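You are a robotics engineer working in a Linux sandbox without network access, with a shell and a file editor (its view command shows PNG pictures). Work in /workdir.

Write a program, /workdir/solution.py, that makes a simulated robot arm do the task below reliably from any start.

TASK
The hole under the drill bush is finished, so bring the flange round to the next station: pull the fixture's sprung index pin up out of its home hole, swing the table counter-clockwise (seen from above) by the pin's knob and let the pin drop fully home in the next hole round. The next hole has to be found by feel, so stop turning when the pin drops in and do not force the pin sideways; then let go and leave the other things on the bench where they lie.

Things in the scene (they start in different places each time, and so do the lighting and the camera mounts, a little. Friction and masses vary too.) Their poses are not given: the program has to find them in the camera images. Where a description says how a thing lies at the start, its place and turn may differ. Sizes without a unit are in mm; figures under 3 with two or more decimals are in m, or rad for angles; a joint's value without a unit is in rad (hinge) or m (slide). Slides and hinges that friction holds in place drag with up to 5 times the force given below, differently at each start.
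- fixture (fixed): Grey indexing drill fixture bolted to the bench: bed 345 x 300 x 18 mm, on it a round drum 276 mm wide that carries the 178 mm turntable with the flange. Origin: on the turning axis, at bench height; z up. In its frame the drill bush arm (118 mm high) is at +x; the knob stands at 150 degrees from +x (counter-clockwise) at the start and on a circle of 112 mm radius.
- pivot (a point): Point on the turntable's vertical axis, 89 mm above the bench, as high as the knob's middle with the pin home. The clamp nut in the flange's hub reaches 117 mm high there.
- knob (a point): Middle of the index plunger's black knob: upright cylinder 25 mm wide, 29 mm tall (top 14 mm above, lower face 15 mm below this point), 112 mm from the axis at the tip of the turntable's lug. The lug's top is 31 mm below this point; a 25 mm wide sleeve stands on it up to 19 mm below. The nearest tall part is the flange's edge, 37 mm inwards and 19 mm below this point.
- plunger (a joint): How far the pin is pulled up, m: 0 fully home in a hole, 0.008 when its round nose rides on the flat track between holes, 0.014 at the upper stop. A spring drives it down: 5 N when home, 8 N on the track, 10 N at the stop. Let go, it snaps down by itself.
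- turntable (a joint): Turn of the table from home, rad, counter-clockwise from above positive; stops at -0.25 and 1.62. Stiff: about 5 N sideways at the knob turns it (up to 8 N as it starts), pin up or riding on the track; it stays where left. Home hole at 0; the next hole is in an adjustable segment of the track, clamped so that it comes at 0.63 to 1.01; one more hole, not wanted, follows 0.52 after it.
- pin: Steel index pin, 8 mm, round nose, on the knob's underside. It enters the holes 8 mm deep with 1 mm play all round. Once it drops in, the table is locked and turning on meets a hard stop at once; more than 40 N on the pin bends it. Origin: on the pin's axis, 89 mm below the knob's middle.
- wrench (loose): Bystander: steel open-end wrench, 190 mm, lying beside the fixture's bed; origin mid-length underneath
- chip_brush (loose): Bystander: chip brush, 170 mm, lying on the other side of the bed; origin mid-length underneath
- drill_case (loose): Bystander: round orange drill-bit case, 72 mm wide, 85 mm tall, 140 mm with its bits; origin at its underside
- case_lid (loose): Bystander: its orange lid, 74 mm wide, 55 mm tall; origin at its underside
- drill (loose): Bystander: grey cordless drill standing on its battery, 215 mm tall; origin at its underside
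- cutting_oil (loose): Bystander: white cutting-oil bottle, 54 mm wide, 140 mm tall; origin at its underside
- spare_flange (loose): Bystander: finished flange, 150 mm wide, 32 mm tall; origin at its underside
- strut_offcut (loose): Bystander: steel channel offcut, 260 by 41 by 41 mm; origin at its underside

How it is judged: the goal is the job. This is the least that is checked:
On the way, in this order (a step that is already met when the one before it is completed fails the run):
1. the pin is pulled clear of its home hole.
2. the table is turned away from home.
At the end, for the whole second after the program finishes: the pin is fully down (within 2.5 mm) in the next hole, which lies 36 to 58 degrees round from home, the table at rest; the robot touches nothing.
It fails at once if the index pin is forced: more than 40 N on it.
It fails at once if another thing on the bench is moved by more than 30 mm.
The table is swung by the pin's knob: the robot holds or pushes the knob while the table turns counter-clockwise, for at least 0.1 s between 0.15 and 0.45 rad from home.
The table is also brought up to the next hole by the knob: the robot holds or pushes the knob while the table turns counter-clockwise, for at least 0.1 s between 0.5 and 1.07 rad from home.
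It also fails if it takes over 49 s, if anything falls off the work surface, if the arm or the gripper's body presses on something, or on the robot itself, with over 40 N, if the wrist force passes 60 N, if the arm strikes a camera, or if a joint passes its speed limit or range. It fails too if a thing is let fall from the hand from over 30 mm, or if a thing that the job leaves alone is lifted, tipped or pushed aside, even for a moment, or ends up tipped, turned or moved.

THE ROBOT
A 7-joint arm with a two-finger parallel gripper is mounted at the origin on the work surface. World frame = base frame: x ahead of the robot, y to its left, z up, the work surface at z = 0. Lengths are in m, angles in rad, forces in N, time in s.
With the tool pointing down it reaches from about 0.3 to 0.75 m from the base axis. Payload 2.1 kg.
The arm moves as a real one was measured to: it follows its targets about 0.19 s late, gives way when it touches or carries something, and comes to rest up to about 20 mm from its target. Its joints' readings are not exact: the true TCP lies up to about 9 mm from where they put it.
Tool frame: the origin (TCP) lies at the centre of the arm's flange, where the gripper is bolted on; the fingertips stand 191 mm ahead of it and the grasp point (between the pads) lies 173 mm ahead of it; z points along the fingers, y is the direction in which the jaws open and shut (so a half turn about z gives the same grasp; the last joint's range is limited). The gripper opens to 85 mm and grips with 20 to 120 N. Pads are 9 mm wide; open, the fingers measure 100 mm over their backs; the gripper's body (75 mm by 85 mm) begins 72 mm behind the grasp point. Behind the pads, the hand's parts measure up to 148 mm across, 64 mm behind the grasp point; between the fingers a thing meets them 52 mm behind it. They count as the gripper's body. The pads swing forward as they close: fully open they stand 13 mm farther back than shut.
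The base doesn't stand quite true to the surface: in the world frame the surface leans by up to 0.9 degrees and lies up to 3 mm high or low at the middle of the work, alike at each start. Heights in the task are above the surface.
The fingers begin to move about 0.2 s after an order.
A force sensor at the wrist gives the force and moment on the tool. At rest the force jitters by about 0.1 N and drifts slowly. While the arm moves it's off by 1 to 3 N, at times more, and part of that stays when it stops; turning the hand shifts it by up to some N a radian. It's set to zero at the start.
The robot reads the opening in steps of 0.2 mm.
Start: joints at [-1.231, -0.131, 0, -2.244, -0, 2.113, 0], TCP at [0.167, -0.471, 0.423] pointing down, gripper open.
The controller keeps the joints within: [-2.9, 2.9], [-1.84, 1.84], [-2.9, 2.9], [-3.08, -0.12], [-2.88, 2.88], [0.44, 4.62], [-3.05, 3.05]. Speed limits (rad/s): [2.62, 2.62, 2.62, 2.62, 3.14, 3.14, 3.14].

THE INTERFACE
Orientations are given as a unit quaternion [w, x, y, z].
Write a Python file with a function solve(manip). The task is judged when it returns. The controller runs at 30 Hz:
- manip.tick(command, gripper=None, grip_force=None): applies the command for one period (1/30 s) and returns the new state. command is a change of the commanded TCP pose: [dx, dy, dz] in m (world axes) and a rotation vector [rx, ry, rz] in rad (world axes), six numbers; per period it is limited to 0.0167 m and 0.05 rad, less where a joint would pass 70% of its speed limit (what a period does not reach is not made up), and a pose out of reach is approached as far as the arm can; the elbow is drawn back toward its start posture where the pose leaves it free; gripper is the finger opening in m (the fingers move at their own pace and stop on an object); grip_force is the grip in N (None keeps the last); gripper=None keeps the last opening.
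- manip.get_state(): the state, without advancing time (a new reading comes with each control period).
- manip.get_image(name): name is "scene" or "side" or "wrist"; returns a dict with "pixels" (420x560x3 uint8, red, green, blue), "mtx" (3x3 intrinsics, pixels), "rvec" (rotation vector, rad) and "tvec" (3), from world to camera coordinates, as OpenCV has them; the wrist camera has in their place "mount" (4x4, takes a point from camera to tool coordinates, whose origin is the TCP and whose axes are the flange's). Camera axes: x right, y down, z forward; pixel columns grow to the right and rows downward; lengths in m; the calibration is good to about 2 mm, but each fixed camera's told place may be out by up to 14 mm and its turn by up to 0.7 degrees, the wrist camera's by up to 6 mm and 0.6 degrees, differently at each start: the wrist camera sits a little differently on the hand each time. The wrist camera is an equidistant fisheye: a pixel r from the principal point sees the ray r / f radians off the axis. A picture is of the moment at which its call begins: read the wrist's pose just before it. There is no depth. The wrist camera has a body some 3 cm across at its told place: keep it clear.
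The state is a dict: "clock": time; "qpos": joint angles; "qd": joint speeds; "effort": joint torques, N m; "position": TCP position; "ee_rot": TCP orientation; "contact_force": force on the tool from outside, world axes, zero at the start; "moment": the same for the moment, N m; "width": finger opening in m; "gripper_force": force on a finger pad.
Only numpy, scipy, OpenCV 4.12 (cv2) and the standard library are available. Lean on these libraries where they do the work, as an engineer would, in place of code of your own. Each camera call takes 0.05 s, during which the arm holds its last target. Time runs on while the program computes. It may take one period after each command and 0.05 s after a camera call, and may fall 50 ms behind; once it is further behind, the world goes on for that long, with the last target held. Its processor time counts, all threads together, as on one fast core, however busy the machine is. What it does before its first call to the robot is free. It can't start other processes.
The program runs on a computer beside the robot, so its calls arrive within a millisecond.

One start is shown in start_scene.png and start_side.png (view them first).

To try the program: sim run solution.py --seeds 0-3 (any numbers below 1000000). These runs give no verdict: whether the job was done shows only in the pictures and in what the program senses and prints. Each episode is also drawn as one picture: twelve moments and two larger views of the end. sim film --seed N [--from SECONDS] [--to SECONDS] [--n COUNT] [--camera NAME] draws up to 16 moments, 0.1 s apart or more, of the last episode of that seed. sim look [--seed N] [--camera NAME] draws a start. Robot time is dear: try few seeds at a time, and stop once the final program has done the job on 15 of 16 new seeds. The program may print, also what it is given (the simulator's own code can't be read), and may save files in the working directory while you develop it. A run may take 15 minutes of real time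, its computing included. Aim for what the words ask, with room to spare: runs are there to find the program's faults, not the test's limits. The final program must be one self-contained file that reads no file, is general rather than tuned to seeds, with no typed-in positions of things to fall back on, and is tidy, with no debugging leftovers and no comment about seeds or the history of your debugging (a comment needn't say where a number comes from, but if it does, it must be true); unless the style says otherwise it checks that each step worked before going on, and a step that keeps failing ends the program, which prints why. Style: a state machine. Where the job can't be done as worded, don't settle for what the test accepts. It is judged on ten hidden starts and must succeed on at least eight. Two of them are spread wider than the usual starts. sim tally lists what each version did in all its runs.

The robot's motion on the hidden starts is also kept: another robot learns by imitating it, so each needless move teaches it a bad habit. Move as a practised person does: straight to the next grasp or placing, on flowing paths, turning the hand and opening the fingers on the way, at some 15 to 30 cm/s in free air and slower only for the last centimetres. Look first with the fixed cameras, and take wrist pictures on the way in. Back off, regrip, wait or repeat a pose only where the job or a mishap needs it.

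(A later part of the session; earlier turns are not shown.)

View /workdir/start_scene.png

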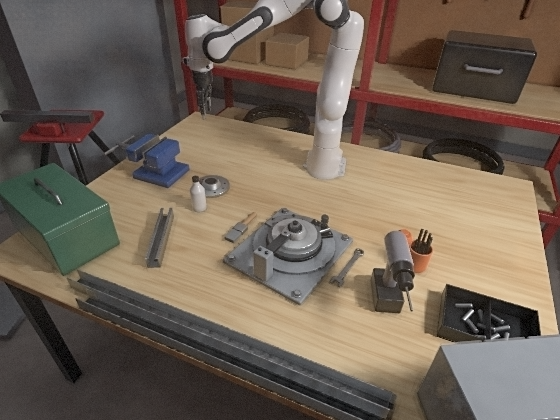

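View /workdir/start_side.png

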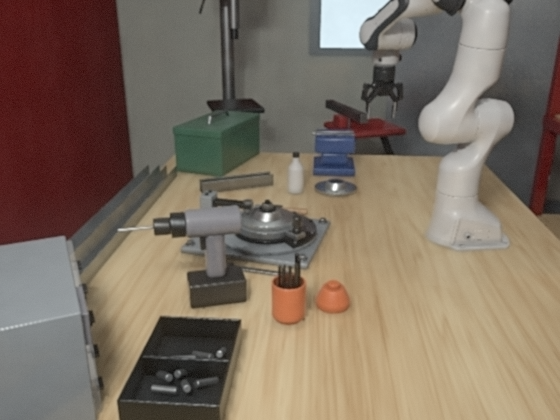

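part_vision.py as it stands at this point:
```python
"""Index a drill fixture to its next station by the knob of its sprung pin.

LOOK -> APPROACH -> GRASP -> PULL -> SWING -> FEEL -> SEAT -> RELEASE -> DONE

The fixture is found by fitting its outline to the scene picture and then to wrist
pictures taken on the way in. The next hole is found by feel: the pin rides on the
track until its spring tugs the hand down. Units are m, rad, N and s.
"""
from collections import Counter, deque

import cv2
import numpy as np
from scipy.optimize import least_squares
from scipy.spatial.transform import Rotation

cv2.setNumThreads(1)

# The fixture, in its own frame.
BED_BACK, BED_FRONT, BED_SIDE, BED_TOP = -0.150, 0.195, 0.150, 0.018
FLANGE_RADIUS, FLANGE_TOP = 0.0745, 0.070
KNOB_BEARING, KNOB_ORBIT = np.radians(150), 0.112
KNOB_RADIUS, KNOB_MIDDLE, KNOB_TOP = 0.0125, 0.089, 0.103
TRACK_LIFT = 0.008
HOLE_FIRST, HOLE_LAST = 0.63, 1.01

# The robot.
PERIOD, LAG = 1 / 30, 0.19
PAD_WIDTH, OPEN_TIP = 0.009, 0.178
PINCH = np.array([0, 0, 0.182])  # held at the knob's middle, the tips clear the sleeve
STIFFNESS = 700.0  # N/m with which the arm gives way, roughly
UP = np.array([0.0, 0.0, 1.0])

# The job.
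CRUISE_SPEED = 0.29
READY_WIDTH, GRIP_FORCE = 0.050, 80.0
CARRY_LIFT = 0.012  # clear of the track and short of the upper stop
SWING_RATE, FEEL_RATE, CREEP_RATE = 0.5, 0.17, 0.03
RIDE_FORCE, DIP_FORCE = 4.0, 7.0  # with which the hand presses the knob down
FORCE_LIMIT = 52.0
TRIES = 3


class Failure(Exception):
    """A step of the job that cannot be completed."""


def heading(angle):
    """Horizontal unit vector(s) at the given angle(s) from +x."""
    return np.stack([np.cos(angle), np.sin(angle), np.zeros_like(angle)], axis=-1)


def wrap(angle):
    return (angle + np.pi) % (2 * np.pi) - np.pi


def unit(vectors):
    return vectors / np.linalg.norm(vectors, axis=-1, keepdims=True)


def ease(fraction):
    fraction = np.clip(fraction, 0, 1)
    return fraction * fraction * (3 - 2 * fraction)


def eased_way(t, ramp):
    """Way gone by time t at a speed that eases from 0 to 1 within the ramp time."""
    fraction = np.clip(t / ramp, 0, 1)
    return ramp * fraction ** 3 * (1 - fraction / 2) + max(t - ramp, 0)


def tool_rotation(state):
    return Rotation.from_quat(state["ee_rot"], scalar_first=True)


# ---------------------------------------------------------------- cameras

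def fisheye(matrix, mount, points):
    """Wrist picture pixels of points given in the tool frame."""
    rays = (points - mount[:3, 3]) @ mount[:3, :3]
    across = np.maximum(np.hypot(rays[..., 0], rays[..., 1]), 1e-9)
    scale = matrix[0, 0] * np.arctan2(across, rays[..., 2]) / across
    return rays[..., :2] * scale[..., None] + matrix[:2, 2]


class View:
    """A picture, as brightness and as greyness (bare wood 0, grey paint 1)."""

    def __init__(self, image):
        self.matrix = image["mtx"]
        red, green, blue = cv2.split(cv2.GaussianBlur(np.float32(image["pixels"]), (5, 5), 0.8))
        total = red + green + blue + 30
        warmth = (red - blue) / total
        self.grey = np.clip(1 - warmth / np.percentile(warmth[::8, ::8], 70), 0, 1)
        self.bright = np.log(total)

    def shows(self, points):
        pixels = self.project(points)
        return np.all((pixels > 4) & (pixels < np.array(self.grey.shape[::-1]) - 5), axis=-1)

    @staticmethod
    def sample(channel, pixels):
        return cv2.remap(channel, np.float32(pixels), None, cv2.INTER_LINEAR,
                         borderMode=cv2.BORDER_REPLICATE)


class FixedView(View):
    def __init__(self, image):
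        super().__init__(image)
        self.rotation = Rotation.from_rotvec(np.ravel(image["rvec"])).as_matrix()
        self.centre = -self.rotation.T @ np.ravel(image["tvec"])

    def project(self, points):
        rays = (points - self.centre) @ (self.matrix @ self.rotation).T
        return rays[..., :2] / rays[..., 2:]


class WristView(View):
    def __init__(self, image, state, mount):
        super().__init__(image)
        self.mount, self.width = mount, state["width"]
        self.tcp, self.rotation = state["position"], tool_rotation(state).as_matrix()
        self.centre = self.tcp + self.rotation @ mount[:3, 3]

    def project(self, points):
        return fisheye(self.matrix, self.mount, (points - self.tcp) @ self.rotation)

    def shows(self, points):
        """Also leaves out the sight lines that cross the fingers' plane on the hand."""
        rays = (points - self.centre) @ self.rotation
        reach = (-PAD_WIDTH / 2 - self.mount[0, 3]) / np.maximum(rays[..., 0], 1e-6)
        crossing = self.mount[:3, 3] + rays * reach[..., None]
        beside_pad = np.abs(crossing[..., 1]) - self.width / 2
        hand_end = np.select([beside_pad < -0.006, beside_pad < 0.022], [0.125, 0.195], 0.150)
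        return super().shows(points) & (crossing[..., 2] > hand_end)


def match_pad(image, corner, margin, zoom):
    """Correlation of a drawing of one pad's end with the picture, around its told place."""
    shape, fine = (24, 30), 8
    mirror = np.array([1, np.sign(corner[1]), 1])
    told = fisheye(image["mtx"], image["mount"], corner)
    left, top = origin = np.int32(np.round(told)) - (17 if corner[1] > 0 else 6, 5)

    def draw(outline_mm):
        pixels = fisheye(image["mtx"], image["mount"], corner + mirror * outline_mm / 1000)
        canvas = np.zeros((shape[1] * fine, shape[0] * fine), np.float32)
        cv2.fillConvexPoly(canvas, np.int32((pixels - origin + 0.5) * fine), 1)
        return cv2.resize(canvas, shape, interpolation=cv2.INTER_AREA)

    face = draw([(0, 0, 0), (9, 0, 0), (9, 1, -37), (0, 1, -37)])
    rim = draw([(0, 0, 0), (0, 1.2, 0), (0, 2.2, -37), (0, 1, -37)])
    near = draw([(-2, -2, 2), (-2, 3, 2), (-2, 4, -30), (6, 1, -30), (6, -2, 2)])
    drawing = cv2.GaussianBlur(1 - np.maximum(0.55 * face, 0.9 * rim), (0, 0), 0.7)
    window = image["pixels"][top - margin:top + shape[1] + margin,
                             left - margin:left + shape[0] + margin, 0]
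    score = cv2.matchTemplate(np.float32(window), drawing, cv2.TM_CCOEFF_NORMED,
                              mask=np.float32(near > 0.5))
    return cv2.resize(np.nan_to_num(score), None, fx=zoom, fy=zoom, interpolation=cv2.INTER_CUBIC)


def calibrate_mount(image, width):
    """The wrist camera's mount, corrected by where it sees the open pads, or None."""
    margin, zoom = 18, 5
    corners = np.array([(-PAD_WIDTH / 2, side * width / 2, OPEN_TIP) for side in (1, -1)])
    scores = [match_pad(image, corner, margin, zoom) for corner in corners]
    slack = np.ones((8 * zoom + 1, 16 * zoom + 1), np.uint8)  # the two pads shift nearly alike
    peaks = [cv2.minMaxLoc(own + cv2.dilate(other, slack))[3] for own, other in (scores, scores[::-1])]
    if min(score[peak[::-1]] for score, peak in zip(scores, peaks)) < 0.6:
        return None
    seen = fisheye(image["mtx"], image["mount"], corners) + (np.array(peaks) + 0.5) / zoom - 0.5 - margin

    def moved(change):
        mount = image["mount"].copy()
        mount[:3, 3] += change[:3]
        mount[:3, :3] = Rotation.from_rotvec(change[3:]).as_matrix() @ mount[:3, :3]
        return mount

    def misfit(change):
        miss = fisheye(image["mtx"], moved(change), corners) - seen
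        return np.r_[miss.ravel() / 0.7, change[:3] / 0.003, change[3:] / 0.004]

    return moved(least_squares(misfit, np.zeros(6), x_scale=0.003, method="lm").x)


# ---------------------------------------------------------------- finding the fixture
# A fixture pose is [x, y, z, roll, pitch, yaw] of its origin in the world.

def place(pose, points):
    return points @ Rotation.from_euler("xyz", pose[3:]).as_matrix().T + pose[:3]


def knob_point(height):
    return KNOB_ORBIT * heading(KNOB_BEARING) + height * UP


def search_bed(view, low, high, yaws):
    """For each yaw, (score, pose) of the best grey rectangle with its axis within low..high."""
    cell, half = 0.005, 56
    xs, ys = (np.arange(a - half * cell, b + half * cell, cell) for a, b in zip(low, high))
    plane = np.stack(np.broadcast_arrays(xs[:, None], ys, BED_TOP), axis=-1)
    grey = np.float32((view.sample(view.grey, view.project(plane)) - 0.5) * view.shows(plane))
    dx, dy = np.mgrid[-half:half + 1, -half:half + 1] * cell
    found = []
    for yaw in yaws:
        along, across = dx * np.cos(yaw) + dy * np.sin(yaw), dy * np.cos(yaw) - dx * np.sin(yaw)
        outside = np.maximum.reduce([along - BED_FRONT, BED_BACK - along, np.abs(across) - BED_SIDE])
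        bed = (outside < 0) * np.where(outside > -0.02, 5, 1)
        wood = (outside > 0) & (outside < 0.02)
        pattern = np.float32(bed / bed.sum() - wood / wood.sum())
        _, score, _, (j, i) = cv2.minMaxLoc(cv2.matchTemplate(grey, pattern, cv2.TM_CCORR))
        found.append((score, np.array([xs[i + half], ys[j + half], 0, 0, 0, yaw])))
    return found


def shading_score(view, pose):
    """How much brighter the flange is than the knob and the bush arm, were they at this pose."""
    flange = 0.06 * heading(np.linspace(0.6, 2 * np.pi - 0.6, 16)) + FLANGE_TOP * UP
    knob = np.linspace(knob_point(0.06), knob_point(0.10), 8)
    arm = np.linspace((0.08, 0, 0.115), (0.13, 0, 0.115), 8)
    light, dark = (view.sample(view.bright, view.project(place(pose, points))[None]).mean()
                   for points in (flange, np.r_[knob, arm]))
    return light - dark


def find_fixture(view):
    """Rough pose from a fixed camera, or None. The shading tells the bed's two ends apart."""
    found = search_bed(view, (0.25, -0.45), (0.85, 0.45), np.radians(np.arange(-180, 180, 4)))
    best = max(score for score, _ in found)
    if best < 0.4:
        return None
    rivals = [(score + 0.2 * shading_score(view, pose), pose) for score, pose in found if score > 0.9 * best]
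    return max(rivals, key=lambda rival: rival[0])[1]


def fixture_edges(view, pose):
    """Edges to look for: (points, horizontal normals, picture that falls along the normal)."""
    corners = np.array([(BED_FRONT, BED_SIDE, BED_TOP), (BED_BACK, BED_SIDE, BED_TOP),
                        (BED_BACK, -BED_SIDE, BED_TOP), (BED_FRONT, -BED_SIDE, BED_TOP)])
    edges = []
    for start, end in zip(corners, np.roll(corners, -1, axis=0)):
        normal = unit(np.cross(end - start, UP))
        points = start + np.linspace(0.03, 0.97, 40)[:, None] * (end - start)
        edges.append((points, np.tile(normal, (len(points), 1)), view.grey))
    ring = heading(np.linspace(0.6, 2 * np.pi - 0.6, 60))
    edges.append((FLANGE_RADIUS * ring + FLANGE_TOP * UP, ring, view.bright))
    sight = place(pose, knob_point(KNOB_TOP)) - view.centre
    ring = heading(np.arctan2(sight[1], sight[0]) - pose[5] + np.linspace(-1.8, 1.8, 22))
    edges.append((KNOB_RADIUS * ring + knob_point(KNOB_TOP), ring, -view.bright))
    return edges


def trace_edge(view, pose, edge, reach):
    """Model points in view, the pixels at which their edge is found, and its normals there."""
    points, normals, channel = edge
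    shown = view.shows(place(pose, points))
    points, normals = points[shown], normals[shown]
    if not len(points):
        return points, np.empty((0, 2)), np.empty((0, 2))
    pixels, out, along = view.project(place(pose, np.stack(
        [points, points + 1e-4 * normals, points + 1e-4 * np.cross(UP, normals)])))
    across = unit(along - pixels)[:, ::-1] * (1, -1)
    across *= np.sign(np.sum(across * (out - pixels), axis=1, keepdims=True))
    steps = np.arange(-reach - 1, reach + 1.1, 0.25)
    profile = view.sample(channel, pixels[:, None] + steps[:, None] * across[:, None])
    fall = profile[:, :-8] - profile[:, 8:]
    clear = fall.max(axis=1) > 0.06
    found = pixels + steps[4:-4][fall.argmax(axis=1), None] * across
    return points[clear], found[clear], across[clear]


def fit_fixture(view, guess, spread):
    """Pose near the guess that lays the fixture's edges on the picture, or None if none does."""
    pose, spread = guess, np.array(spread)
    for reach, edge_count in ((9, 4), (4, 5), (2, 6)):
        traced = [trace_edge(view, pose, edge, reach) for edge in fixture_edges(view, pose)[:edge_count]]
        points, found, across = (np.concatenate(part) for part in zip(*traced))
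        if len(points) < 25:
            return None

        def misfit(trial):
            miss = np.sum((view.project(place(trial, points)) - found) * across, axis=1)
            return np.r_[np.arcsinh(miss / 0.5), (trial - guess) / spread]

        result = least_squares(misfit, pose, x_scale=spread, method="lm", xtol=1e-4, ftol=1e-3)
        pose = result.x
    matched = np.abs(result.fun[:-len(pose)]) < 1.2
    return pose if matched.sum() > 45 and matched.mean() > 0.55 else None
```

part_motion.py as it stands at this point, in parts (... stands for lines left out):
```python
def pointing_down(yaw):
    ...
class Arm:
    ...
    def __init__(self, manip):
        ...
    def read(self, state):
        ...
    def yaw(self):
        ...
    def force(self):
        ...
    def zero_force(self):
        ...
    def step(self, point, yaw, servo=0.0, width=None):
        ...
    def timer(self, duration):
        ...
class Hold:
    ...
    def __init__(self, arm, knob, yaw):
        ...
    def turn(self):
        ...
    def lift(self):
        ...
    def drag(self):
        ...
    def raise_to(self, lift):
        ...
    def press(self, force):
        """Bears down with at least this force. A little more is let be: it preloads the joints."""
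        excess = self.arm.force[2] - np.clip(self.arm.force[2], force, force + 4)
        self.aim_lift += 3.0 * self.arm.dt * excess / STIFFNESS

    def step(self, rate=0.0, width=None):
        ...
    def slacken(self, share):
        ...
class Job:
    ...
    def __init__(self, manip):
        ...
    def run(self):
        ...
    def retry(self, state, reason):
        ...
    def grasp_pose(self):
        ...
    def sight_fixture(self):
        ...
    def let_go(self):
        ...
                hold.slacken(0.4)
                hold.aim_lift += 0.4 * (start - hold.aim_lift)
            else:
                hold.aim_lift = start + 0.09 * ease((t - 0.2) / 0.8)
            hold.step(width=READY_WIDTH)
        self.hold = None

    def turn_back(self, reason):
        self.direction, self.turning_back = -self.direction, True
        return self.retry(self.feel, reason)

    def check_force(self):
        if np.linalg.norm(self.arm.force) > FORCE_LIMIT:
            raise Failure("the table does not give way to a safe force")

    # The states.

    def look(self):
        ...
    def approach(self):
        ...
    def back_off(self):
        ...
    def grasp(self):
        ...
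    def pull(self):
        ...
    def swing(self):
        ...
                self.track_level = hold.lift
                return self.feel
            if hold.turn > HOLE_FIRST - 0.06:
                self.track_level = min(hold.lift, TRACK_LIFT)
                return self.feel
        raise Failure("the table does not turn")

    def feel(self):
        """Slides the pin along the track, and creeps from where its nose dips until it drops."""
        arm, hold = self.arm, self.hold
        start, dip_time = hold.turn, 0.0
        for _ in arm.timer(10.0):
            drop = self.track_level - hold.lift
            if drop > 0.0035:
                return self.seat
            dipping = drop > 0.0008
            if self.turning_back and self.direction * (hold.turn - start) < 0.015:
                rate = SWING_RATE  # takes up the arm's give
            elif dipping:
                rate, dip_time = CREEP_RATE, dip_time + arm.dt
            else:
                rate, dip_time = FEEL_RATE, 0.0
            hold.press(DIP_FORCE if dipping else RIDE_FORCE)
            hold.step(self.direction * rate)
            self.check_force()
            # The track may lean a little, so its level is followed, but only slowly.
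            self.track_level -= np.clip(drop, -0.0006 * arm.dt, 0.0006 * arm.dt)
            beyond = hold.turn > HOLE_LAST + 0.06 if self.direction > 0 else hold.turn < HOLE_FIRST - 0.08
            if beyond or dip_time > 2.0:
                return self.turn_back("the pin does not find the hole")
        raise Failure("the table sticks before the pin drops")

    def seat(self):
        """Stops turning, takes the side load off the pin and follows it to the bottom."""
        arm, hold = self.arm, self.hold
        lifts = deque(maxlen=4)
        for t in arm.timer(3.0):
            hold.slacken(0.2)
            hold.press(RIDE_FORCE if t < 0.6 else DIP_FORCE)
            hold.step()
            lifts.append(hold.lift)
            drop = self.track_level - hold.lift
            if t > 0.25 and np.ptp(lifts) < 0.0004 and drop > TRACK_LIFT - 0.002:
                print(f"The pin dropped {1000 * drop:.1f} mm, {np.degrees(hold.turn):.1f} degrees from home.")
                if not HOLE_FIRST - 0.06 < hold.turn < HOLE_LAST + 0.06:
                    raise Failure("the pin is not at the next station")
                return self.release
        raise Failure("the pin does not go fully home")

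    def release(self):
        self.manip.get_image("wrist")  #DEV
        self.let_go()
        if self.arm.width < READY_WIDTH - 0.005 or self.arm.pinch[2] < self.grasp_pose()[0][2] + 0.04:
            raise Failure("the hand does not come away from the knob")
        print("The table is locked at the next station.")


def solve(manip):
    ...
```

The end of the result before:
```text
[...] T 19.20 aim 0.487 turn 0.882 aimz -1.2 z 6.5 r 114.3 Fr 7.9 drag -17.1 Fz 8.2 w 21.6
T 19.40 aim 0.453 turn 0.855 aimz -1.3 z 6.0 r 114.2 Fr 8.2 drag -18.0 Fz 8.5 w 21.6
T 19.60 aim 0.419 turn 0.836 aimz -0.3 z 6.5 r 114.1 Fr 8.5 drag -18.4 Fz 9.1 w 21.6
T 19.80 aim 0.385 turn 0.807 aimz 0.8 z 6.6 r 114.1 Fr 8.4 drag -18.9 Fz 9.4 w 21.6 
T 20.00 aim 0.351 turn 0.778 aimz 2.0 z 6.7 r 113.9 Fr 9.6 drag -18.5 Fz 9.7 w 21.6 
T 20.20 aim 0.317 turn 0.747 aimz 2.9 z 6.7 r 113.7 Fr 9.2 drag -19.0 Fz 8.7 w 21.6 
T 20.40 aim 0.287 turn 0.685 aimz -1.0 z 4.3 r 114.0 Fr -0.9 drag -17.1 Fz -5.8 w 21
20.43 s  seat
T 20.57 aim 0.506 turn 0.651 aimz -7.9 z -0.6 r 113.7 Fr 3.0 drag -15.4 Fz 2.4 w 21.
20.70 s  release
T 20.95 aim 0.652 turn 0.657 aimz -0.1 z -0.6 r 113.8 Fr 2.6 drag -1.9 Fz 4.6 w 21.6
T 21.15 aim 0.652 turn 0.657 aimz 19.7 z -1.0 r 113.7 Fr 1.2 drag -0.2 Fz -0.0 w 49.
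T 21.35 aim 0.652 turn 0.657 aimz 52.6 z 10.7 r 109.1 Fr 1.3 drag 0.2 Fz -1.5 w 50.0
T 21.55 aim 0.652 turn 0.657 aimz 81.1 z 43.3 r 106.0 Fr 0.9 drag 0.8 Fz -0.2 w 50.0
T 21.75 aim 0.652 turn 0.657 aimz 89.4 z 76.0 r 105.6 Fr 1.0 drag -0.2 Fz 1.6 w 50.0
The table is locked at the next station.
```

```bash
cd /workdir; python3 - <<'E'
s=open('/workdir/part_vision.py').read()
s=s.replace('''SWING_RATE, FEEL_RATE, CREEP_RATE = 0.5, 0.17, 0.03
RIDE_FORCE, DIP_FORCE = 4.0, 7.0  # with which the hand presses the knob down
''','''SWING_RATE, FEEL_RATE = 0.5, 0.17
RIDE_FORCE, FIRM_FORCE = 2.0, 6.0  # with which the hand presses the knob down
''')
open('/workdir/part_vision.py','w').write(s)
s=open('/workdir/part_motion.py').read()
s=s.replace("force, force + 4)","force, force + 2.5)")
a=s.index("    def feel(self):");b=s.index("    def seat(self):")
s=s[:a]+'''    def feel(self):
        """Slides the pin along the track until it drops, easing off as its nose dips."""
        arm, hold = self.arm, self.hold
        start, dip_time = hold.turn, 0.0
        for _ in arm.timer(10.0):
            drop = self.track_level - hold.lift
            if drop > 0.0035:
                return self.seat
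            dip_time = dip_time + arm.dt if drop > 0.0008 else 0.0
            if 0 < dip_time < 0.12:  # off the track the table runs lighter and would lurch
                hold.slacken(0.1)
            reversing = self.turning_back and self.direction * (hold.turn - start) < 0.015
            hold.press(RIDE_FORCE if dip_time < 0.5 else FIRM_FORCE)
            hold.step(self.direction * (SWING_RATE if reversing else FEEL_RATE))
            self.check_force()
            # The track may lean a little, so its level is followed, but only slowly.
            self.track_level -= np.clip(drop, -0.0006 * arm.dt, 0.0006 * arm.dt)
            if hold.turn > HOLE_LAST + 0.06 if self.direction > 0 else hold.turn < HOLE_FIRST - 0.08:
                self.direction, self.turning_back = -self.direction, True
                return self.retry(self.feel, "the pin does not find the hole")
        raise Failure("the table sticks before the pin drops")

'''+s[b:]
a=s.index("    def turn_back(self");b=s.index("    def check_force(self):")
s=s[:a]+s[b:]
s=s.replace("DIP_FORCE","FIRM_FORCE")
open('/workdir/part_motion.py','w').write(s)
E
cat part_vision.py part_motion.py part_dev.py > dev.py; sim run dev.py --seeds 4-7 | grep -E 'seed|peaks|r_|dropped|Try|Stop|locked';  for f in 63680 81807 79630 96168; do grep -B10 -A9 ' seat' data/r_$f.txt | cut -c1-80; echo; done
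```

```text
seed 4: ran (12.48 s)
  peaks (forces smoothed over 0.04 s; joint_speed as a share of its limit): {'wrist_N': 17.77, 'joint_speed': 0.24}
    r_63680
    The pin dropped 7.3 mm, 47.9 degrees from home.
    The table is locked at the next station.
seed 5: ran (10.78 s)
  peaks (forces smoothed over 0.04 s; joint_speed as a share of its limit): {'wrist_N': 18.02, 'joint_speed': 0.2}
    r_81807
    The pin dropped 7.5 mm, 36.6 degrees from home.
    The table is locked at the next station.
seed 6: ran (13.02 s)
  peaks (forces smoothed over 0.04 s; joint_speed as a share of its limit): {'wrist_N': 17.35, 'joint_speed': 0.21}
    r_79630
    The pin dropped 7.4 mm, 57.0 degrees from home.
    The table is locked at the next station.
seed 7: ran (11.72 s, 0.07 s of it while the program computed)
  peaks (forces smoothed over 0.04 s; joint_speed as a share of its limit): {'wrist_N': 18.94, 'joint_speed': 0.23}
    r_96168
    The pin dropped 7.5 mm, 41.4 degrees from home.
    The table is locked at the next station.
seed 4 drawn, picture: /workdir/pics/film_30_4.png
seed 5 drawn, picture: /workdir/pics/film_30_5.png
seed 6 drawn, picture: /workdir/pics/film_30_6.png
seed 7 drawn, picture: /workdir/pics/film_30_7.png
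T 9.25 aim 1.184 turn 0.767 aimz 6.0 z 6.8 r 113.3 Fr 3.6 drag 15.3 Fz 5.3 w 21.
T 9.28 aim 1.189 turn 0.773 aimz 6.1 z 6.8 r 113.4 Fr 3.4 drag 15.1 Fz 5.1 w 21.
T 9.32 aim 1.195 turn 0.778 aimz 6.2 z 6.8 r 113.4 Fr 3.4 drag 15.1 Fz 4.9 w 21.
T 9.35 aim 1.201 turn 0.784 aimz 6.2 z 6.7 r 113.4 Fr 2.3 drag 14.1 Fz 1.4 w 21.
T 9.38 aim 1.206 turn 0.797 aimz 6.1 z 6.2 r 113.7 Fr 0.1 drag 14.0 Fz -0.2 w 21
T 9.42 aim 1.212 turn 0.809 aimz 5.8 z 5.8 r 113.7 Fr -2.5 drag 13.6 Fz -3.4 w 2
T 9.45 aim 1.173 turn 0.821 aimz 5.0 z 5.3 r 113.8 Fr -4.3 drag 14.4 Fz -3.9 w 2
T 9.48 aim 1.139 turn 0.831 aimz 4.2 z 4.5 r 113.8 Fr -5.2 drag 14.3 Fz -6.0 w 2
T 9.52 aim 1.110 turn 0.838 aimz 3.1 z 3.4 r 113.8 Fr -5.7 drag 13.9 Fz -6.8 w 2
T 9.55 aim 1.112 turn 0.841 aimz 1.8 z 2.2 r 113.9 Fr -5.8 drag 13.3 Fz -6.4 w 2
 9.55 s  seat
T 9.58 aim 1.058 turn 0.841 aimz 0.6 z 1.0 r 113.8 Fr -5.7 drag 12.1 Fz -6.0 w 2
T 9.62 aim 1.015 turn 0.841 aimz -0.5 z -0.1 r 113.8 Fr -5.4 drag 11.4 Fz -5.7 w
T 9.65 aim 0.980 turn 0.840 aimz -1.6 z -0.8 r 113.6 Fr -3.1 drag 10.5 Fz -0.2 w
T 9.68 aim 0.952 turn 0.839 aimz -1.9 z -0.6 r 113.6 Fr -1.5 drag 9.5 Fz 3.2 w 2
T 9.72 aim 0.929 turn 0.837 aimz -1.9 z -0.6 r 113.6 Fr 0.0 drag 7.7 Fz 5.9 w 21
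T 9.75 aim 0.911 turn 0.837 aimz -1.7 z -0.7 r 113.7 Fr -0.6 drag 5.8 Fz 2.8 w 2
T 9.78 aim 0.896 turn 0.836 aimz -1.7 z -0.7 r 113.7 Fr -0.6 drag 4.1 Fz 1.5 w 2
T 9.82 aim 0.884 turn 0.835 aimz -1.8 z -0.7 r 113.7 Fr -0.6 drag 3.0 Fz 1.2 w 2
The pin dropped 7.3 mm, 47.9 degrees from home.

T 7.55 aim 0.946 turn 0.571 aimz 8.5 z 7.3 r 113.4 Fr 2.8 drag 14.5 Fz 0.8 w 22.
T 7.58 aim 0.951 turn 0.578 aimz 8.3 z 7.3 r 113.5 Fr 2.0 drag 14.2 Fz -0.3 w 22
T 7.62 aim 0.957 turn 0.585 aimz 8.0 z 7.3 r 113.5 Fr 1.1 drag 13.4 Fz -1.7 w 22
T 7.65 aim 0.963 turn 0.595 aimz 7.5 z 7.1 r 113.6 Fr -0.2 drag 12.7 Fz -4.3 w 2
T 7.68 aim 0.969 turn 0.605 aimz 6.6 z 6.6 r 113.6 Fr -0.6 drag 12.7 Fz -6.3 w 2
T 7.72 aim 0.974 turn 0.613 aimz 5.4 z 6.1 r 113.6 Fr -0.2 drag 13.0 Fz -3.9 w 2
T 7.75 aim 0.940 turn 0.622 aimz 4.5 z 5.9 r 113.7 Fr -0.2 drag 13.2 Fz -3.6 w 2
T 7.78 aim 0.909 turn 0.631 aimz 3.7 z 5.2 r 113.7 Fr -0.8 drag 12.9 Fz -3.5 w 2
T 7.82 aim 0.883 turn 0.638 aimz 2.9 z 4.1 r 113.7 Fr -1.8 drag 12.4 Fz -7.0 w 2
T 7.85 aim 0.885 turn 0.642 aimz 1.7 z 2.7 r 113.7 Fr -1.8 drag 11.6 Fz -7.0 w 2
 7.85 s  seat
T 7.88 aim 0.837 turn 0.641 aimz 0.4 z 1.3 r 113.7 Fr -1.6 drag 10.4 Fz -6.5 w 2
T 7.92 aim 0.798 turn 0.641 aimz -0.8 z -0.0 r 113.6 Fr -1.6 drag 9.1 Fz -5.9 w 
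T 7.95 aim 0.766 turn 0.641 aimz -2.0 z -0.3 r 113.2 Fr 1.2 drag 8.5 Fz -2.6 w 2
T 7.98 aim 0.741 turn 0.641 aimz -2.6 z -0.4 r 113.6 Fr 2.9 drag 8.1 Fz 0.9 w 22
T 8.02 aim 0.721 turn 0.641 aimz -2.8 z -0.4 r 113.6 Fr 4.3 drag 7.7 Fz 4.0 w 22
T 8.05 aim 0.705 turn 0.640 aimz -2.8 z -0.4 r 113.5 Fr 3.2 drag 6.3 Fz 4.3 w 22
T 8.08 aim 0.692 turn 0.639 aimz -2.8 z -0.4 r 113.5 Fr 3.3 drag 5.1 Fz 3.7 w 22
T 8.12 aim 0.682 turn 0.639 aimz -2.8 z -0.4 r 113.5 Fr 3.6 drag 3.7 Fz 3.5 w 22
The pin dropped 7.5 mm, 36.6 degrees from home.

T 9.78 aim 1.275 turn 0.927 aimz 5.1 z 7.0 r 114.8 Fr 5.2 drag 13.3 Fz 3.6 w 21.
T 9.82 aim 1.281 turn 0.933 aimz 5.1 z 7.0 r 114.8 Fr 5.3 drag 13.4 Fz 3.8 w 21.
T 9.85 aim 1.287 turn 0.938 aimz 5.1 z 6.9 r 114.8 Fr 5.4 drag 13.6 Fz 3.9 w 21.
T 9.88 aim 1.292 turn 0.943 aimz 5.1 z 7.0 r 114.8 Fr 5.4 drag 13.3 Fz 3.6 w 21.
T 9.92 aim 1.298 turn 0.950 aimz 5.1 z 6.7 r 115.0 Fr 3.9 drag 12.1 Fz 0.4 w 21.
T 9.95 aim 1.304 turn 0.960 aimz 4.9 z 6.1 r 114.9 Fr 3.3 drag 11.4 Fz 0.2 w 21.
T 9.98 aim 1.271 turn 0.968 aimz 4.6 z 5.3 r 114.9 Fr 3.5 drag 11.4 Fz 1.0 w 21.
T 10.02 aim 1.242 turn 0.976 aimz 4.5 z 4.8 r 114.8 Fr 5.8 drag 12.3 Fz 3.7 w 21
T 10.05 aim 1.217 turn 0.982 aimz 4.5 z 4.3 r 115.2 Fr 4.5 drag 11.8 Fz 0.5 w 21
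T 10.08 aim 1.219 turn 0.987 aimz 4.3 z 3.3 r 115.2 Fr 2.6 drag 10.9 Fz -3.0 w 2
10.08 s  seat
T 10.12 aim 1.173 turn 0.987 aimz 3.6 z 2.0 r 115.1 Fr 0.8 drag 8.6 Fz -5.3 w 21
T 10.15 aim 1.136 turn 0.989 aimz 2.5 z 0.7 r 115.1 Fr 1.2 drag 7.2 Fz -5.1 w 21
T 10.18 aim 1.106 turn 0.989 aimz 1.5 z -0.6 r 115.1 Fr 3.0 drag 5.9 Fz 0.4 w 21
T 10.22 aim 1.083 turn 0.991 aimz 1.3 z -0.4 r 114.8 Fr 4.7 drag 5.6 Fz 1.0 w 21
T 10.25 aim 1.064 turn 0.991 aimz 1.2 z -0.5 r 114.9 Fr 6.5 drag 4.7 Fz 2.6 w 21
T 10.28 aim 1.050 turn 0.992 aimz 1.2 z -0.5 r 115.0 Fr 6.7 drag 3.4 Fz -1.3 w 2
T 10.32 aim 1.038 turn 0.993 aimz 0.7 z -0.5 r 115.0 Fr 5.8 drag 2.3 Fz -1.0 w 2
T 10.35 aim 1.029 turn 0.994 aimz 0.3 z -0.5 r 115.1 Fr 5.2 drag 1.7 Fz -1.6 w 2
The pin dropped 7.4 mm, 57.0 degrees from home.

T 8.48 aim 1.070 turn 0.661 aimz 4.4 z 7.2 r 114.2 Fr 0.2 drag 16.4 Fz -0.3 w 21
T 8.52 aim 1.075 turn 0.666 aimz 4.1 z 7.2 r 114.2 Fr 0.4 drag 16.3 Fz 0.2 w 21.
T 8.55 aim 1.081 turn 0.672 aimz 3.8 z 7.2 r 114.2 Fr 0.6 drag 16.2 Fz 0.5 w 21.
T 8.58 aim 1.087 turn 0.678 aimz 3.6 z 7.0 r 114.3 Fr 0.2 drag 15.5 Fz -0.7 w 21
T 8.62 aim 1.092 turn 0.688 aimz 3.2 z 6.4 r 114.3 Fr 0.3 drag 15.6 Fz 1.0 w 21.
T 8.65 aim 1.098 turn 0.695 aimz 3.1 z 5.7 r 114.2 Fr -0.5 drag 15.2 Fz -1.1 w 2
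T 8.68 aim 1.059 turn 0.702 aimz 2.7 z 5.3 r 114.0 Fr 0.8 drag 15.6 Fz -1.3 w 21
T 8.72 aim 1.025 turn 0.710 aimz 2.2 z 4.8 r 114.3 Fr -0.2 drag 14.7 Fz -5.6 w 2
T 8.75 aim 0.995 turn 0.718 aimz 1.1 z 3.6 r 114.3 Fr -0.3 drag 14.3 Fz -5.8 w 2
T 8.78 aim 0.997 turn 0.721 aimz 0.0 z 2.0 r 114.3 Fr -1.7 drag 13.3 Fz -6.2 w 2
 8.78 s  seat
T 8.82 aim 0.942 turn 0.721 aimz -1.2 z 0.3 r 114.2 Fr -1.2 drag 12.0 Fz -5.6 w 
T 8.85 aim 0.898 turn 0.723 aimz -2.3 z -0.5 r 113.8 Fr 2.4 drag 12.0 Fz 0.4 w 2
T 8.88 aim 0.863 turn 0.723 aimz -2.5 z -0.4 r 114.1 Fr 4.0 drag 10.8 Fz 3.7 w 2
T 8.92 aim 0.835 turn 0.723 aimz -2.5 z -0.4 r 114.1 Fr 5.4 drag 10.1 Fz 6.2 w 2
T 8.95 aim 0.813 turn 0.723 aimz -2.2 z -0.4 r 114.1 Fr 3.6 drag 7.7 Fz 2.8 w 21
T 8.98 aim 0.795 turn 0.723 aimz -2.2 z -0.4 r 114.1 Fr 3.6 drag 6.6 Fz 1.9 w 21
T 9.02 aim 0.780 turn 0.723 aimz -2.3 z -0.4 r 114.1 Fr 3.7 drag 5.6 Fz 1.8 w 21
T 9.05 aim 0.769 turn 0.722 aimz -2.3 z -0.4 r 114.1 Fr 3.9 drag 4.8 Fz 1.9 w 21
The pin dropped 7.5 mm, 41.4 degrees from home.
```

```bash
cd /workdir; python3 - <<'E'
s=open('/workdir/part_motion.py').read()
a=s.index("    def feel(self):");b=s.index("    def seat(self):")
s=s[:a]+'''    def feel(self):
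        """Slides the pin along the track until it drops, easing off as its nose dips."""
        arm, hold = self.arm, self.hold
        start, running_drag, dip_time = hold.turn, abs(hold.drag), 0.0
        for _ in arm.timer(10.0):
            drop = self.track_level - hold.lift
            if drop > 0.0008:
                dip_time += arm.dt
            else:
                running_drag, dip_time = abs(hold.drag), 0.0
            blocked = self.direction * hold.drag > running_drag + 5
            if drop > (0.0035 if blocked else 0.0055):
                return self.seat
            limit = HOLE_LAST + 0.06 if self.direction > 0 else HOLE_FIRST - 0.08
            if blocked or self.direction * (hold.turn - limit) > 0:
                self.direction, self.turned_back = -self.direction, True
                return self.retry(self.feel, "the pin goes past the hole")
            if 0 < dip_time < 0.12:  # off the track the table runs lighter and would lurch
                hold.slacken(0.1)
            reversing = self.turned_back and self.direction * (hold.turn - start) < 0.015
            hold.press(RIDE_FORCE if dip_time < 0.5 else FIRM_FORCE)
            hold.step(self.direction * (SWING_RATE if reversing else FEEL_RATE))
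            self.check_force()
            # The track may lean a little, so its level is followed, but only slowly.
            self.track_level -= np.clip(drop, -0.0006 * arm.dt, 0.0006 * arm.dt)
        raise Failure("the table sticks before the pin drops")

'''+s[b:]
s=s.replace("self.turning_back","self.turned_back")
s=s.replace('''    def release(self):
''','''    def release(self):
        """Lets go, and makes sure that the hand is open and clear of the knob."""
''')
s=s.replace('''        if self.arm.width < READY_WIDTH - 0.005 or self.arm.pinch[2] < self.grasp_pose()[0][2] + 0.04:
''','''        clearance = self.arm.pinch[2] - self.grasp_pose()[0][2]
        if self.arm.width < READY_WIDTH - 0.005 or clearance < 0.04:
''')
s=s.replace('''        print("The table is locked at the next station.")
''','''        print("The table is locked at the next station.")
        return None
''')
open('/workdir/part_motion.py','w').write(s)
s=open('/workdir/part_vision.py').read()
s=s.replace('''LOOK -> APPROACH -> GRASP -> PULL -> SWING -> FEEL -> SEAT -> RELEASE -> DONE
''','''States: look -> approach -> grasp -> pull -> swing -> feel -> seat -> release.
A failed approach, grasp or pull leads through back_off to a new approach.
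''')
open('/workdir/part_vision.py','w').write(s)
E
cat part_vision.py part_motion.py | grep -v '#DEV' > solution.py; python3 -m pyflakes solution.py 2>&1 | head; awk 'length>105{print FILENAME": "FNR": "length}' solution.py; sed -n '/the arm$/,$p' solution.py
```

```text
solution.py: 232: 109
solution.py: 396: 110
solution.py: 620: 110
# ---------------------------------------------------------------- the arm

def pointing_down(yaw):
    return Rotation.from_euler("xz", [np.pi, yaw])


class Arm:
    """Steers the pinch point of a hand that points down."""

    def __init__(self, manip):
        self.manip = manip
        self.read(manip.get_state())
        self.dt, self.behind = PERIOD, 0.0
        self.sent_tcp, self.sent_rotation = self.state["position"].copy(), self.rotation
        self.aims = deque(maxlen=round(LAG / PERIOD) + 2)
        self.error, self.trim = np.zeros(6), np.zeros(6)
        self.forces = deque([self.state["contact_force"]], maxlen=3)
        self.force_zero = np.zeros(3)

    def read(self, state):
        self.state, self.clock, self.width = state, state["clock"], state["width"]
        self.rotation = tool_rotation(state)
        self.pinch = state["position"] + self.rotation.apply(PINCH)

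    @property
    def yaw(self):
        x_axis = self.rotation.apply([1, 0, 0])
        return np.arctan2(x_axis[1], x_axis[0])

    @property
    def force(self):
        return np.mean(self.forces, axis=0) - self.force_zero

    def zero_force(self):
        self.force_zero = np.mean(self.forces, axis=0)

    def step(self, point, yaw, servo=0.0, width=None):
        """One period towards a pose. With servo at 1 a PI loop trims the arm's sag away."""
        self.aims.append(np.r_[self.clock, point, yaw])
        times, *columns = np.transpose(self.aims)
        *due_point, due_yaw = (np.interp(self.clock - LAG, times, column) for column in columns)
        error = np.r_[due_point - self.pinch, (pointing_down(due_yaw) * self.rotation.inv()).as_rotvec()]
        self.trim += servo * (0.5 * (error - self.error) + 2.5 * PERIOD * error)
        self.trim = np.clip(self.trim, -0.04, 0.04)
        self.error = error

        rotation = Rotation.from_rotvec(self.trim[3:]) * pointing_down(yaw)
        shift = point + self.trim[:3] - rotation.apply(PINCH) - self.sent_tcp
        turn = (rotation * self.sent_rotation.inv()).as_rotvec()
        shift *= 0.016 / max(0.016, np.linalg.norm(shift))
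        turn *= 0.045 / max(0.045, np.linalg.norm(turn))
        self.sent_tcp = self.sent_tcp + shift
        self.sent_rotation = Rotation.from_rotvec(turn) * self.sent_rotation

        before = self.clock
        self.read(self.manip.tick(np.r_[shift, turn], gripper=width, grip_force=GRIP_FORCE))
        self.forces.append(self.state["contact_force"])
        # Time lost to a picture is made up over several periods.
        self.behind = min(self.behind + self.clock - before - self.dt, 0.05)
        self.dt = PERIOD + 0.2 * self.behind

    def timer(self, duration):
        """Yields the time since the start, once a period, until the duration is up."""
        t = 0.0
        while t < duration:
            t += self.dt
            yield t


class Hold:
    """The hand on the knob, steered by the table's turn and the pin's lift from home."""

    def __init__(self, arm, knob, yaw):
        self.arm, self.bearing = arm, yaw + np.pi
        self.pivot = arm.pinch - KNOB_ORBIT * heading(self.bearing)
        arm.trim[:3] += knob - arm.pinch  # the same command, now counted from where the hand is
        self.aim_turn, self.aim_lift, self.rate = 0.0, 0.0, 0.0

    @property
    def turn(self):
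        dx, dy, _ = self.arm.pinch - self.pivot
        return wrap(np.arctan2(dy, dx) - self.bearing)

    @property
    def lift(self):
        return self.arm.pinch[2] - self.pivot[2]

    @property
    def drag(self):
        """Force with which the table resists being turned counter-clockwise."""
        return -self.arm.force @ heading(self.bearing + self.turn + np.pi / 2)

    def raise_to(self, lift):
        self.aim_lift += 3.0 * self.arm.dt * (lift - self.lift)

    def press(self, force):
        """Bears down with at least this force. A little more is let be: it preloads the joints."""
        excess = self.arm.force[2] - np.clip(self.arm.force[2], force, force + 2.5)
        self.aim_lift += 3.0 * self.arm.dt * excess / STIFFNESS

    def step(self, rate=0.0, width=None):
        """One period. The aim leads along the tangent, so a stiff table is not pulled inwards."""
        self.rate += 0.25 * (rate - self.rate)
        self.aim_turn += self.rate * self.arm.dt
        due = self.turn + LAG * self.rate
        offset = heading(self.bearing + due) + (self.aim_turn - due) * heading(self.bearing + due + np.pi / 2)
        self.arm.step(self.pivot + KNOB_ORBIT * offset + self.aim_lift * UP,
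                      self.bearing + due - np.pi, width=width)

    def slacken(self, share):
        """Takes back a share of the aim's lead over the hand."""
        self.rate = 0.0
        self.aim_turn += share * (self.turn - self.aim_turn)


# ---------------------------------------------------------------- the job

class Job:
    """The state machine: each state is a method that returns the next state."""

    def __init__(self, manip):
        self.manip, self.arm = manip, Arm(manip)
        self.fixture = self.mount = self.hold = self.track_level = None
        self.sighted = False
        self.direction, self.turned_back = 1, False
        self.mishaps = Counter()

    def run(self):
        state = self.look
        try:
            while state:
                print(f"{self.arm.clock:5.2f} s  {state.__name__}")
                state = state()
        except Failure as failure:
            print(f"Stopped: {failure}.")
            if self.hold:
                self.let_go()

    def retry(self, state, reason):
        self.mishaps[reason] += 1
        if self.mishaps[reason] >= TRIES:
            raise Failure(reason)
        print(f"Trying again: {reason}.")
        return state

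    def grasp_pose(self):
        """Knob's middle, and the yaw at which the jaws shut along its path, the camera outside."""
        return place(self.fixture, knob_point(KNOB_MIDDLE)), wrap(self.fixture[5] + KNOB_BEARING + np.pi)

    def sight_fixture(self):
        """Corrects the fixture's pose by a wrist picture; searches widely unless just sighted."""
        state = self.manip.get_state()
        view = WristView(self.manip.get_image("wrist"), state, self.mount)
        if self.sighted:
            pose = fit_fixture(view, self.fixture, (0.005, 0.005, 0.0015, 0.003, 0.003, 0.01))
        else:
            axis, yaw = self.fixture[:2], self.fixture[5]
            found = search_bed(view, axis - 0.05, axis + 0.05, yaw + np.radians([-3, 0, 3]))
            guess = max(found, key=lambda candidate: candidate[0])[1]
            pose = fit_fixture(view, guess, (0.02, 0.02, 0.004, 0.004, 0.004, 0.05))
        self.sighted = pose is not None
        if self.sighted:
            self.fixture = pose

    def let_go(self):
        """Relaxes the arm while the jaws open, then lifts the hand clear."""
        arm, hold = self.arm, self.hold
        start = hold.lift
        for t in arm.timer(1.2):
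            if t < 0.2:
                hold.slacken(0.4)
                hold.aim_lift += 0.4 * (start - hold.aim_lift)
            else:
                hold.aim_lift = start + 0.09 * ease((t - 0.2) / 0.8)
            hold.step(width=READY_WIDTH)
        self.hold = None

    def check_force(self):
        if np.linalg.norm(self.arm.force) > FORCE_LIMIT:
            raise Failure("the table does not give way to a safe force")

    # The states.

    def look(self):
        """Finds the fixture roughly, and the wrist camera's true place on the hand."""
        self.fixture = find_fixture(FixedView(self.manip.get_image("scene")))
        if self.fixture is None:
            return self.retry(self.look, "the scene picture does not show the fixture")
        self.mount = calibrate_mount(self.manip.get_image("wrist"), self.arm.width)
        if self.mount is None:
            return self.retry(self.look, "the wrist picture does not show the pads")
        return self.approach

    def approach(self):
        """One sweep across the bench and down around the knob, corrected by pictures on the way."""
        arm = self.arm
        start, start_yaw = arm.pinch, arm.yaw
        knob, yaw = self.grasp_pose()
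        ramp, sink_time = 0.7, 1.9
        cruise_time = max(np.linalg.norm((knob - start)[:2]) / CRUISE_SPEED, 0.1)
        sink_from = max(cruise_time - 0.1, 0)
        picture_times = [cruise_time + 0.35, sink_from + 0.55 * sink_time, sink_from + 0.78 * sink_time]
        self.sighted, misses = False, 0
        for t in arm.timer(sink_from + sink_time):
            new_knob, new_yaw = self.grasp_pose()
            knob, yaw = knob + 0.2 * (new_knob - knob), yaw + 0.2 * wrap(new_yaw - yaw)
            along = (eased_way(t, ramp) - eased_way(t - cruise_time, ramp)) / cruise_time
            down = ease((t - sink_from) / sink_time)
            arm.step(start + np.array([along, along, down]) * (knob - start),
                     start_yaw + along * (yaw - start_yaw),
                     servo=ease((t - cruise_time - 0.3) / 0.5),
                     width=None if picture_times else READY_WIDTH)
            if arm.force[2] > 15:
                return self.retry(self.back_off, "the hand meets something on the way down")
            if picture_times and t > picture_times[0]:
                picture_times.pop(0)
                self.sight_fixture()
                misses = 0 if self.sighted else misses + 1
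                if misses > 1:
                    return self.retry(self.back_off, "the wrist pictures do not show the fixture")
        return self.grasp

    def back_off(self):
        """Opens the hand and takes it up for a fresh approach."""
        arm = self.arm
        if self.hold:
            self.let_go()
        start, yaw = arm.pinch, arm.yaw
        rise = self.grasp_pose()[0][2] + 0.15 - start[2]
        for t in arm.timer(1.0):
            arm.step(start + rise * ease(t / 0.8) * UP, yaw, width=0.085)
        return self.approach

    def grasp(self):
        """Shuts the jaws as soon as the knob lies between the narrow pads."""
        arm = self.arm
        knob, yaw = self.grasp_pose()
        for _ in arm.timer(2.0):
            if np.all(np.abs(arm.rotation.inv().apply(knob - arm.pinch)) < (0.0015, 0.003, 0.003)):
                break
            arm.step(knob, yaw, servo=1.0)
        else:
            return self.retry(self.back_off, "the hand does not come to the knob")
        widths = deque(maxlen=3)
        for _ in arm.timer(1.5):
            free = arm.width > 0.036
            if free:
                arm.zero_force()
            arm.step(knob, yaw, servo=float(free), width=0.0)
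            widths.append(arm.width)
            if not free and np.ptp(widths) < 0.0005:
                break
        self.hold = Hold(arm, knob, yaw)
        if not 0.018 < arm.width < 0.028:
            return self.retry(self.back_off, "the jaws do not shut on the knob")
        return self.pull

    def pull(self):
        """Draws the pin up until it is clear of the track and its spring hangs on the hand."""
        arm, hold = self.arm, self.hold
        for t in arm.timer(3.0):
            if t < 0.45:  # takes up the spring's force
                hold.aim_lift += 0.062 * arm.dt
            else:
                hold.raise_to(CARRY_LIFT)
            hold.step()
            if hold.lift > TRACK_LIFT + 0.0015 or arm.force[2] < -25:
                break
        if hold.lift < TRACK_LIFT + 0.0015 or arm.force[2] > -5:
            return self.retry(self.back_off, "the pin does not come up")
        return self.swing

    def swing(self):
        """Turns the table away from home and, on the way, sets the pin down on the track."""
        arm, hold = self.arm, self.hold
        for _ in arm.timer(6.0):
            if hold.turn < 0.08:
                hold.raise_to(CARRY_LIFT)
            else:
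                hold.press(RIDE_FORCE)
            riding = hold.turn > 0.2 and arm.force[2] > -3
            hold.step(SWING_RATE if hold.turn < (0.42 if riding else 0.33) else FEEL_RATE)
            self.check_force()
            if riding and hold.turn > 0.48:
                self.track_level = hold.lift
                return self.feel
            if hold.turn > HOLE_FIRST - 0.06:
                self.track_level = min(hold.lift, TRACK_LIFT)
                return self.feel
        raise Failure("the table does not turn")

    def feel(self):
        """Slides the pin along the track until it drops, easing off as its nose dips."""
        arm, hold = self.arm, self.hold
        start, running_drag, dip_time = hold.turn, abs(hold.drag), 0.0
        for _ in arm.timer(10.0):
            drop = self.track_level - hold.lift
            if drop > 0.0008:
                dip_time += arm.dt
            else:
                running_drag, dip_time = abs(hold.drag), 0.0
            blocked = self.direction * hold.drag > running_drag + 5
            if drop > (0.0035 if blocked else 0.0055):
                return self.seat
            limit = HOLE_LAST + 0.06 if self.direction > 0 else HOLE_FIRST - 0.08
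            if blocked or self.direction * (hold.turn - limit) > 0:
                self.direction, self.turned_back = -self.direction, True
                return self.retry(self.feel, "the pin goes past the hole")
            if 0 < dip_time < 0.12:  # off the track the table runs lighter and would lurch
                hold.slacken(0.1)
            reversing = self.turned_back and self.direction * (hold.turn - start) < 0.015
            hold.press(RIDE_FORCE if dip_time < 0.5 else FIRM_FORCE)
            hold.step(self.direction * (SWING_RATE if reversing else FEEL_RATE))
            self.check_force()
            # The track may lean a little, so its level is followed, but only slowly.
            self.track_level -= np.clip(drop, -0.0006 * arm.dt, 0.0006 * arm.dt)
        raise Failure("the table sticks before the pin drops")

    def seat(self):
        """Stops turning, takes the side load off the pin and follows it to the bottom."""
        arm, hold = self.arm, self.hold
        lifts = deque(maxlen=4)
        for t in arm.timer(3.0):
            hold.slacken(0.2)
            hold.press(RIDE_FORCE if t < 0.6 else FIRM_FORCE)
            hold.step()
            lifts.append(hold.lift)
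            drop = self.track_level - hold.lift
            if t > 0.25 and np.ptp(lifts) < 0.0004 and drop > TRACK_LIFT - 0.002:
                print(f"The pin dropped {1000 * drop:.1f} mm, {np.degrees(hold.turn):.1f} degrees from home.")
                if not HOLE_FIRST - 0.06 < hold.turn < HOLE_LAST + 0.06:
                    raise Failure("the pin is not at the next station")
                return self.release
        raise Failure("the pin does not go fully home")

    def release(self):
        """Lets go, and makes sure that the hand is open and clear of the knob."""
        self.let_go()
        clearance = self.arm.pinch[2] - self.grasp_pose()[0][2]
        if self.arm.width < READY_WIDTH - 0.005 or clearance < 0.04:
            raise Failure("the hand does not come away from the knob")
        print("The table is locked at the next station.")
        return None


def solve(manip):
    Job(manip).run()
```

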